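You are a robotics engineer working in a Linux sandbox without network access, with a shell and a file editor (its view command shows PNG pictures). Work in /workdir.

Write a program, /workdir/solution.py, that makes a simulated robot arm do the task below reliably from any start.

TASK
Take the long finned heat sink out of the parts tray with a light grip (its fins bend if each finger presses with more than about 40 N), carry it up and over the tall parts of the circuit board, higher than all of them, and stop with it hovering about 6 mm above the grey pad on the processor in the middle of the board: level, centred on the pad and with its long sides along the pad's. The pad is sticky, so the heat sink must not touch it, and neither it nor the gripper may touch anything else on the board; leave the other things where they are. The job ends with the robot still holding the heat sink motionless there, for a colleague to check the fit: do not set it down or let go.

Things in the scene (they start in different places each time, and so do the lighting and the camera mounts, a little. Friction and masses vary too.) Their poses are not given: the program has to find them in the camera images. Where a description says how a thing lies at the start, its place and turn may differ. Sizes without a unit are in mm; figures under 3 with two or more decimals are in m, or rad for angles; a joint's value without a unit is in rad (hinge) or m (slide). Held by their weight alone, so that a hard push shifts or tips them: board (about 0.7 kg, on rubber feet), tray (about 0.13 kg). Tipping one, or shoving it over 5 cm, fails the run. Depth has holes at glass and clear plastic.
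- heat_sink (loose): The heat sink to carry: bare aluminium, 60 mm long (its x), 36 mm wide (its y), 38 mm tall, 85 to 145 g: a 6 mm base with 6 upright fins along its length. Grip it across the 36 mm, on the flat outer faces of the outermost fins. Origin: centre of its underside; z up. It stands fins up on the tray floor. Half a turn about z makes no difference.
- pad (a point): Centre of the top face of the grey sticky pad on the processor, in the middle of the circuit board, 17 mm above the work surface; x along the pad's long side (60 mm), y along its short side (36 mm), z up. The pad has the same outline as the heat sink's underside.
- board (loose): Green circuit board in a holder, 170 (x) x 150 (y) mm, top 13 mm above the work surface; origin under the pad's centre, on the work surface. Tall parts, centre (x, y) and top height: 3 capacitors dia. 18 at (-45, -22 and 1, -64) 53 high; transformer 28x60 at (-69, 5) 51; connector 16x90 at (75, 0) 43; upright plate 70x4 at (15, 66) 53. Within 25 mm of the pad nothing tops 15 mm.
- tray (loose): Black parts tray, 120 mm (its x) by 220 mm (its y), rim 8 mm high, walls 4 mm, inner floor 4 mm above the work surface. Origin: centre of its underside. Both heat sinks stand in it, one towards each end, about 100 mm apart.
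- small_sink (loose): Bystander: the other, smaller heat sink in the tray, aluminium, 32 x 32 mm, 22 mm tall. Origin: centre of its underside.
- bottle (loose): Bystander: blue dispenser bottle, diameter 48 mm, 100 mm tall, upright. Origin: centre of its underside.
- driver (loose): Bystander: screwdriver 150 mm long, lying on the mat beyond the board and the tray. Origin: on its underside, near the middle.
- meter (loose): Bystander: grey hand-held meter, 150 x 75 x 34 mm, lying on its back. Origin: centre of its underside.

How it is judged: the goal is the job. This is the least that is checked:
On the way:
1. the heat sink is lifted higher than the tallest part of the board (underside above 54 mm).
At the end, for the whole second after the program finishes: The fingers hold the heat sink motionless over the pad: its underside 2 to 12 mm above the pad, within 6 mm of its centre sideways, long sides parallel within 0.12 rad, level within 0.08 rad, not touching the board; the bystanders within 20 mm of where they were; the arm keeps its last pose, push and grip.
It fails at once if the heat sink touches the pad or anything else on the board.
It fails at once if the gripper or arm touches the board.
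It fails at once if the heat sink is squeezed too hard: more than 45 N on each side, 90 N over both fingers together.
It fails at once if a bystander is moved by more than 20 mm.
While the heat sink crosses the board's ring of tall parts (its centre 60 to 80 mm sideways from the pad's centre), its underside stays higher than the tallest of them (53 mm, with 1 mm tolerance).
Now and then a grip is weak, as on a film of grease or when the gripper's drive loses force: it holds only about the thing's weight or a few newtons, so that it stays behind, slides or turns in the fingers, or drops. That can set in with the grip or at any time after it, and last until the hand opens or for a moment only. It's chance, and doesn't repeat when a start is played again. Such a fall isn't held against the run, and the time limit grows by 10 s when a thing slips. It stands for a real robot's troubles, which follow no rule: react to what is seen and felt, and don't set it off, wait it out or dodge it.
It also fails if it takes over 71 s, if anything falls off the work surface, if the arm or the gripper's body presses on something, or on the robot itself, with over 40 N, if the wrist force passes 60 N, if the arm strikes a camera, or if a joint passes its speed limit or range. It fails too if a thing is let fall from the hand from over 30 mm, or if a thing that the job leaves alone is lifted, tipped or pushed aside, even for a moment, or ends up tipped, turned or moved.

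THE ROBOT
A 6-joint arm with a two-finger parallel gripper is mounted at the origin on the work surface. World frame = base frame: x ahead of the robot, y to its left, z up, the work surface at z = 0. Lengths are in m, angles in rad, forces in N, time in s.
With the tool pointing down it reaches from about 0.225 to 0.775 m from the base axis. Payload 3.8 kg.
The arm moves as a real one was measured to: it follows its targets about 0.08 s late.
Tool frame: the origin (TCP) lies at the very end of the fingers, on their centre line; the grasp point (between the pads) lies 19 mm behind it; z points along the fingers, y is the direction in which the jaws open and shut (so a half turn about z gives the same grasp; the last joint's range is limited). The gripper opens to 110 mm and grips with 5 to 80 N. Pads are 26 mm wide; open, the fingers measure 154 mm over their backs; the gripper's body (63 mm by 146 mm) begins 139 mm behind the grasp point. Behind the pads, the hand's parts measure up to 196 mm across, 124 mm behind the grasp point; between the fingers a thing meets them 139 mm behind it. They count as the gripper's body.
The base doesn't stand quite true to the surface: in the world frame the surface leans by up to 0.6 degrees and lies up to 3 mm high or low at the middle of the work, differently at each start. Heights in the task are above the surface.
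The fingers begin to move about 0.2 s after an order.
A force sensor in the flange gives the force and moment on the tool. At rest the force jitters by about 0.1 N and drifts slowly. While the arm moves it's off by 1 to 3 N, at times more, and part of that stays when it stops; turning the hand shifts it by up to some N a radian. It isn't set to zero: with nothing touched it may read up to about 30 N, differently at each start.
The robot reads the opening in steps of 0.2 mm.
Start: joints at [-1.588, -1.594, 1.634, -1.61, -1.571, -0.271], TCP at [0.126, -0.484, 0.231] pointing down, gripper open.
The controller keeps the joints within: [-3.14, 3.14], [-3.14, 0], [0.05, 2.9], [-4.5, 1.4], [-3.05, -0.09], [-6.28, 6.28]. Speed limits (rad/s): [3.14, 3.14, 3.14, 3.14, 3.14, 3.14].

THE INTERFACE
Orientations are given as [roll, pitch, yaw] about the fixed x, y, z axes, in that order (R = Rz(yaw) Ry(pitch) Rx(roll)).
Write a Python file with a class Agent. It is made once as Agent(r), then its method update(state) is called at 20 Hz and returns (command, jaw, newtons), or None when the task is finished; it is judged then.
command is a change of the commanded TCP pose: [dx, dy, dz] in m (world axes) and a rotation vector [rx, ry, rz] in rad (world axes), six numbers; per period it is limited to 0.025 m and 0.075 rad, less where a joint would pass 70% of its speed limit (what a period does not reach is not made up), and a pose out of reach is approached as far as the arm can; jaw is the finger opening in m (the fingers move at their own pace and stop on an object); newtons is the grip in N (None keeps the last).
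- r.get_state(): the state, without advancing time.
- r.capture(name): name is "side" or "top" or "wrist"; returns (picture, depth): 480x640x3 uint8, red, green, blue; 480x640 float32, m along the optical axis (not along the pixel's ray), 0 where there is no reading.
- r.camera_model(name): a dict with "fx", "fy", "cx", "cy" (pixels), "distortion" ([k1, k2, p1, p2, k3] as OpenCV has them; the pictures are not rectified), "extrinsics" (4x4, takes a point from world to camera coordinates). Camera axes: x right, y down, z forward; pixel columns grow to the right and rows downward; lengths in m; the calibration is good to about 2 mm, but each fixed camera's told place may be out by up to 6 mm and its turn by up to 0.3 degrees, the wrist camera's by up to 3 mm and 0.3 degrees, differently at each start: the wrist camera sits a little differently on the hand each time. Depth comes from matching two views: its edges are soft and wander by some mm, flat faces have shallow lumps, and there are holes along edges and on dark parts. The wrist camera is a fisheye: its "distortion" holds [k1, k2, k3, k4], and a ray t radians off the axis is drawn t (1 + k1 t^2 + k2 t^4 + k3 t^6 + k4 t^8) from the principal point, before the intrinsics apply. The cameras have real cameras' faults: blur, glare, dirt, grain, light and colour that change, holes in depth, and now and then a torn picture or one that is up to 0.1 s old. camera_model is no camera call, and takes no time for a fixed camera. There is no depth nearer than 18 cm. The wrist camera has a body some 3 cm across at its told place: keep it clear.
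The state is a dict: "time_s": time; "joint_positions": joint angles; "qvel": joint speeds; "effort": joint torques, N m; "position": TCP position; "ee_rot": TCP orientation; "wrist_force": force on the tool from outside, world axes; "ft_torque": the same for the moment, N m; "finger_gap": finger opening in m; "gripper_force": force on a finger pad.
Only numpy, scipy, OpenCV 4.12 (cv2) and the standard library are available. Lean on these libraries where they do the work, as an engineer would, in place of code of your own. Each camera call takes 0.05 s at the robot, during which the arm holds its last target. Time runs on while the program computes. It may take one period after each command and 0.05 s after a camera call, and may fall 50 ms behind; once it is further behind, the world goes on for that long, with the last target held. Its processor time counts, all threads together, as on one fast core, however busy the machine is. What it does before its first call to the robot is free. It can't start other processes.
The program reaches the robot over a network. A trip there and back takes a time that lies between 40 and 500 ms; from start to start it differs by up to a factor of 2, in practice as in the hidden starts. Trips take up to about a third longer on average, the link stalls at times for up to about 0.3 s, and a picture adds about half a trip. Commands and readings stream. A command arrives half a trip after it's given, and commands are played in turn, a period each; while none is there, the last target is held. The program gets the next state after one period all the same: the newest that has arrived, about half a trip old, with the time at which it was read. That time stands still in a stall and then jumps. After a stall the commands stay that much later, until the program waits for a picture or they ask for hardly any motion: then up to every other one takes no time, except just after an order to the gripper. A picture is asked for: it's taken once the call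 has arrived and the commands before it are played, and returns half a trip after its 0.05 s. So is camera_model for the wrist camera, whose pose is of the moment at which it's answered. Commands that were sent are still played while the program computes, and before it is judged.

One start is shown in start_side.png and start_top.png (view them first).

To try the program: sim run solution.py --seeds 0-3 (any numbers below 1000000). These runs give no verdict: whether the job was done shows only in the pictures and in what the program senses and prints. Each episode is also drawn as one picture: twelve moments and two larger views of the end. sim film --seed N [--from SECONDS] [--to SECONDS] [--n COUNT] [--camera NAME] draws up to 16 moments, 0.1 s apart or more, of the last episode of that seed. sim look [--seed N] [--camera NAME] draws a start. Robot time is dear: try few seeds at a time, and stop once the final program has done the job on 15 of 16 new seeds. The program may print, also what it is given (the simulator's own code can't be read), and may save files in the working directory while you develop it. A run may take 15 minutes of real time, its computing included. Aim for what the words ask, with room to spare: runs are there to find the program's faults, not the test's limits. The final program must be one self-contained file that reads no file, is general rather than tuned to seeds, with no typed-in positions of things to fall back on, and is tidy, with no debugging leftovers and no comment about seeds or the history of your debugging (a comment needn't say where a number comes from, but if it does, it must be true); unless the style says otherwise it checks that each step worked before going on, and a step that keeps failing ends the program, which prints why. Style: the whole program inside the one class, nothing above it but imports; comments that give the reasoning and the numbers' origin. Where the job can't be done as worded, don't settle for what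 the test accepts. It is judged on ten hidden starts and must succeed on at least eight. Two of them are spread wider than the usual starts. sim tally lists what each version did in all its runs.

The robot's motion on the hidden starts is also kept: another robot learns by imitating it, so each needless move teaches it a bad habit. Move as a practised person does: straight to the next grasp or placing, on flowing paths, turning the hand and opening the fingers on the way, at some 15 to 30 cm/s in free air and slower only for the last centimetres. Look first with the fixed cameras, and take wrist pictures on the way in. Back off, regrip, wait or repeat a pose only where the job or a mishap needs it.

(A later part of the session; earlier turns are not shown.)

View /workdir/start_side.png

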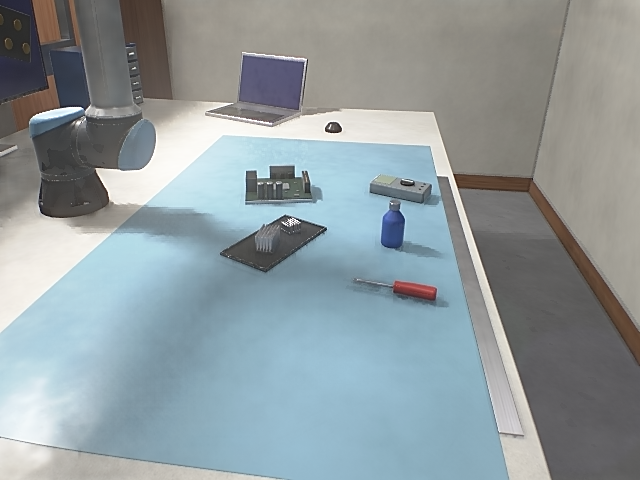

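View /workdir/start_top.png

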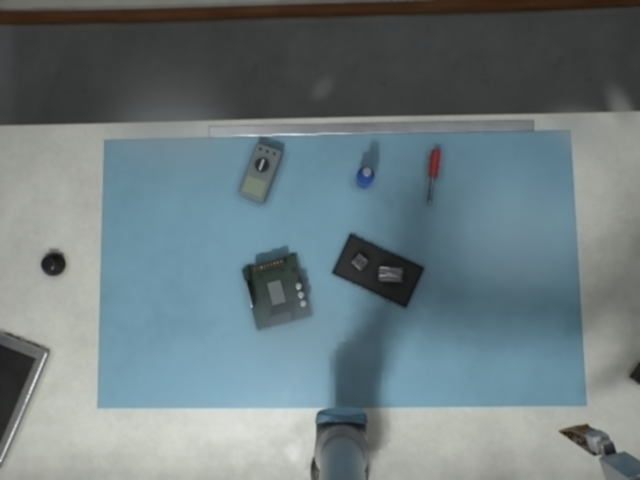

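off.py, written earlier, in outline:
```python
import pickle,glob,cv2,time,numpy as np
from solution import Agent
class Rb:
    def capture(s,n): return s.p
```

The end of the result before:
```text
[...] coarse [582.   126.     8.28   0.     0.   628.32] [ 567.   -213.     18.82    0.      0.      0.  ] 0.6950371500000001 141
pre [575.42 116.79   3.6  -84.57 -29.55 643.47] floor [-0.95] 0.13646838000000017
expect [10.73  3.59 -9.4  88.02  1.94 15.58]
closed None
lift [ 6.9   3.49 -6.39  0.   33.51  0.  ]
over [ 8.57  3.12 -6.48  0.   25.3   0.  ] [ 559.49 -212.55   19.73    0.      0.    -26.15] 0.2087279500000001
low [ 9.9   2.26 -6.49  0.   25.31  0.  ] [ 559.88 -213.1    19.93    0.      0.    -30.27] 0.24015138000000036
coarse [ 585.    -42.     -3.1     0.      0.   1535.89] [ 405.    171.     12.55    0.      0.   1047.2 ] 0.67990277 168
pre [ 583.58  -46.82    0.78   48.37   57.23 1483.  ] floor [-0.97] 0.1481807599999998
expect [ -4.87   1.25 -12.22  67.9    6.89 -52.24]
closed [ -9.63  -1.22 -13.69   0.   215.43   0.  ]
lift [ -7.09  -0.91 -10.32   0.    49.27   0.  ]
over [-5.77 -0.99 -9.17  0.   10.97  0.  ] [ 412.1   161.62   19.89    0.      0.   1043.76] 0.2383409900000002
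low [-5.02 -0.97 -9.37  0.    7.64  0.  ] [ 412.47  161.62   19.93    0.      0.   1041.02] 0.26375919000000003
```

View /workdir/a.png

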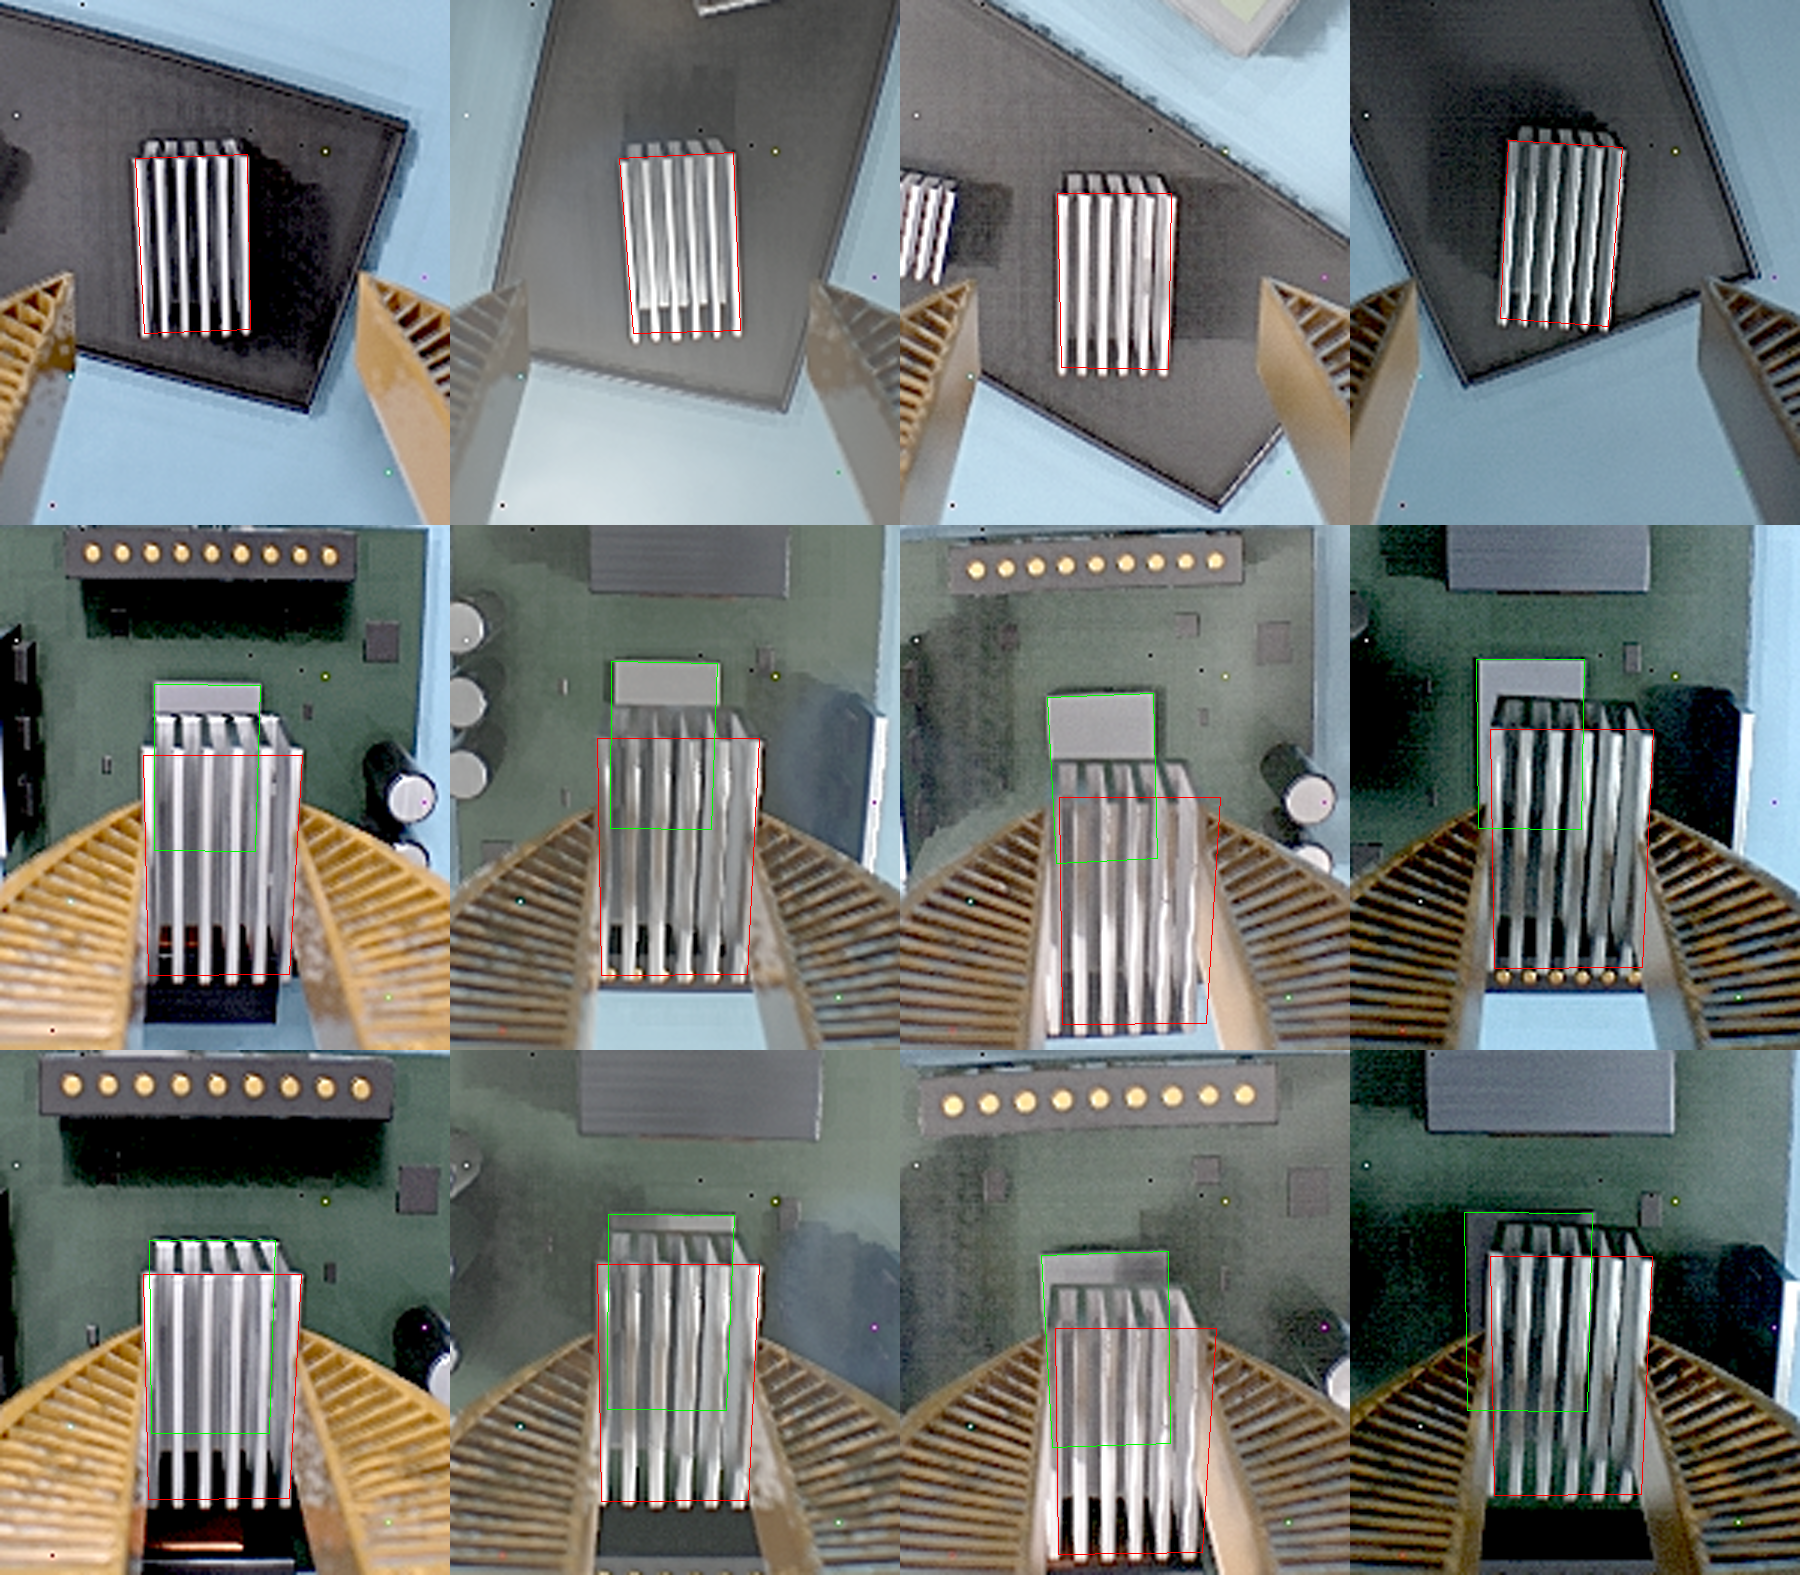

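```bash
cd /workdir; cat > e.py <<'E'
from off import *
from scipy import ndimage,optimize
import sys
def edges(t):
    L,W,H=.03,.018,.038;E=[];w=[]
    ys=np.linspace(-W+t/2,W-t/2,6);xs=np.linspace(-L+.001,L-.001,7)
    for y in ys:
        for s in(-t/2,t/2):
            for a,b in zip(xs,xs[1:]):E.append([(a,y+s,H),(b,y+s,H)]);w.append(1)
            E.append([(-L,y+s,.012),(-L,y+s,H-.004)]);w.append(1)
        for x in(-L,L):E.append([(x,y-t/3,H),(x,y+t/3,H)]);w.append(1)
        E.append([(-L,y-t/2,0),(-L,y+t/2,0)]);w.append(1)
    return np.array(E),np.array(w)
def mk(im,m,cam_from,t):
    g=im.astype(np.float32).mean(2);g=np.sqrt(cv2.GaussianBlur(g,(0,0),.6)+4)
    gy,gx=np.gradient(g);E,w=edges(t);P=(E[:,:1]+(E[:,1:]-E[:,:1])*np.linspace(.1,.9,5)[None,:,None]).reshape(-1,3)
    G=np.dstack([gx,gy])
    K=np.array([[m['fx'],0,m['cx']],[0,m['fy'],m['cy']],[0,0,1]])
    def score(pose):
        q=Agent.transform(cam_from@pose,P);uv=cv2.fisheye.distortPoints((q[:,:2]/q[:,2:])[:,None].copy(),K,m['distortion']).reshape(-1,5,2)
        d=uv[:,-1]-uv[:,0];d/=np.linalg.norm(d,axis=1)[:,None]
        s=cv2.remap(G,uv.astype(np.float32),None,cv2.INTER_LANCZOS4).mean(1)
        return np.mean(np.log1p(((s[:,0]*d[:,1]-s[:,1]*d[:,0])/.25)**2))
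    return score
rows=[]
for f in sorted(glob.glob('d/q*.pkl')):
    D=pickle.load(open(f,'rb'));r=Rb();a=Agent(r);a.hand=a.hand_pose(D['st']);a.models={'top':D['top'][2],'wrist':D['wm']}
    a.mount=np.linalg.inv(D['wm']['extrinsics']@a.hand);a.lost_at=None;row=[]
    for tag,im,d,st in D['pics']:
        r.p=(im,d);a.state=st;a.hand=a.hand_pose(st);T=a.hand@a.mount;c=a.transform(T,a.capture('wrist'))
        if tag=='pre':continue
        if tag=='at': z0=(a.surface(c)@[*a.hand[:2,3],1]+.004-a.hand[2,3])*1e3;print('expect z',z0);continue
        out=[]
        for t in(.002,.0024,.0028):
            sc=mk(im,D['wm'],np.linalg.inv(a.mount),t)
            po=lambda p:a.pose(np.array(p[:3])/1e3+[0,0,.038],pitch=p[3]/50)@a.pose([0,0,-.038])
            S=sorted([(x,y,z0,0) for x in np.arange(-12,13) for y in np.arange(-3,3.1,.5)],key=lambda p:-sc(po(p)))
            R=[optimize.minimize(lambda p:-sc(po(p)),p0,method='Nelder-Mead',options=dict(initial_simplex=p0+np.r_[np.zeros((1,4)),np.diag([1,.4,1.5,1.5])*k],xatol=.03,fatol=1e-3)) for p0,k in zip(np.array(S[:3]),(1,-1,2))]
            b=min(R,key=lambda r:r.fun);out.append((b.x*[1,1,1,20],round(-b.fun,2)))
            if t==.0024:row.append(draw(im,T,D['wm'],[(a.hand@po(b.x),.038,(0,0,255)),(a.hand@po(b.x),0,(0,255,0))],3))
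        print(tag,*[x for o in out for x in o])
    rows.append(np.hstack(row))
cv2.imwrite('a.png',np.vstack(rows))
E
python3 e.py
```

View /workdir/a.png

```text
expect z -10.869526485465277
closed [  0.33  -0.6  -13.3    0.32] 3.08 [ -0.4   -0.76 -11.06  -1.78] 3.19 [-0.8  -0.91 -9.89  0.16] 3.14
lift [  1.29  -0.48 -15.08 -30.12] 2.77 [  0.88  -0.62 -13.82 -11.06] 2.86 [  0.03  -0.8  -11.49  -3.01] 2.83
over [  0.17  -0.7  -13.39 -15.57] 3.38 [ -0.13  -0.74 -12.28 -12.34] 3.47 [ -0.46  -0.78 -11.15  -9.48] 3.38
low [  0.52  -0.63 -14.24 -24.25] 3.49 [  0.05  -0.71 -12.63 -24.35] 3.6 [ -0.28  -0.74 -11.49 -25.54] 3.52
expect z -6.608340771724309
closed [ -2.65   0.08 -10.05 -37.  ] 3.81 [ -3.11  -0.02  -8.33 -36.6 ] 3.84 [ -3.35   0.14  -7.32 -32.36] 3.67
lift [ -2.73   0.05 -10.01   2.19] 3.51 [-3.36 -0.1  -7.75  1.53] 3.48 [-3.14  0.16 -8.5   3.82] 3.36
over [-2.75  0.84 -9.28 -7.28] 2.62 [-3.3   0.63 -7.8  -9.68] 2.53 [ 1.06  3.11 -8.37 13.22] 2.44
low [-3.1   0.66 -8.35 -9.45] 2.76 [ -3.44   0.52  -7.42 -13.83] 2.7 [-3.56  0.23 -7.05 -9.23] 2.63
expect z -4.10563443987386
closed [11.03  0.1  -6.43 -8.6 ] 3.43 [10.28 -0.08 -4.35 -6.97] 3.62 [ 9.59 -0.32 -2.65 -5.35] 3.61
lift [11.51  0.16 -8.16  7.54] 2.41 [10.19 -0.11 -3.44  3.3 ] 2.44 [ 9.9  -0.11 -2.53  6.  ] 2.4
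over [13.19 -1.12 -6.53  5.33] 2.84 [10.44 -0.38 -4.94 -0.78] 2.93 [10.14 -0.37 -4.31  0.49] 3.08
low [ 11.09  -1.13  -5.59 -10.16] 2.88 [10.32 -0.36 -4.19 -9.38] 3.19 [ 9.91 -0.37 -2.84 -0.95] 3.38
expect z -7.158351080157518
closed [ -3.69  -0.74 -13.05 -23.27] 2.7 [ -3.75  -0.49 -12.53 -24.  ] 2.63 [ -4.83  -0.73  -7.83 -24.25] 2.51
lift [ -3.97  -0.74 -12.8    2.08] 2.33 [ -3.51  -0.51 -14.23  11.66] 2.23 [ -4.61  -1.29 -11.16   2.8 ] 2.09
over [ -4.32  -0.94 -11.02  -8.86] 2.77 [-4.67 -0.92 -9.94 -8.47] 2.81 [-4.81 -0.86 -9.55 -7.27] 2.72
low [ -3.45  -0.83 -16.11   5.98] 2.57 [ -4.41  -0.89 -11.   -21.74] 2.48 [ -5.59  -1.25  -6.02 -23.35] 2.36
```

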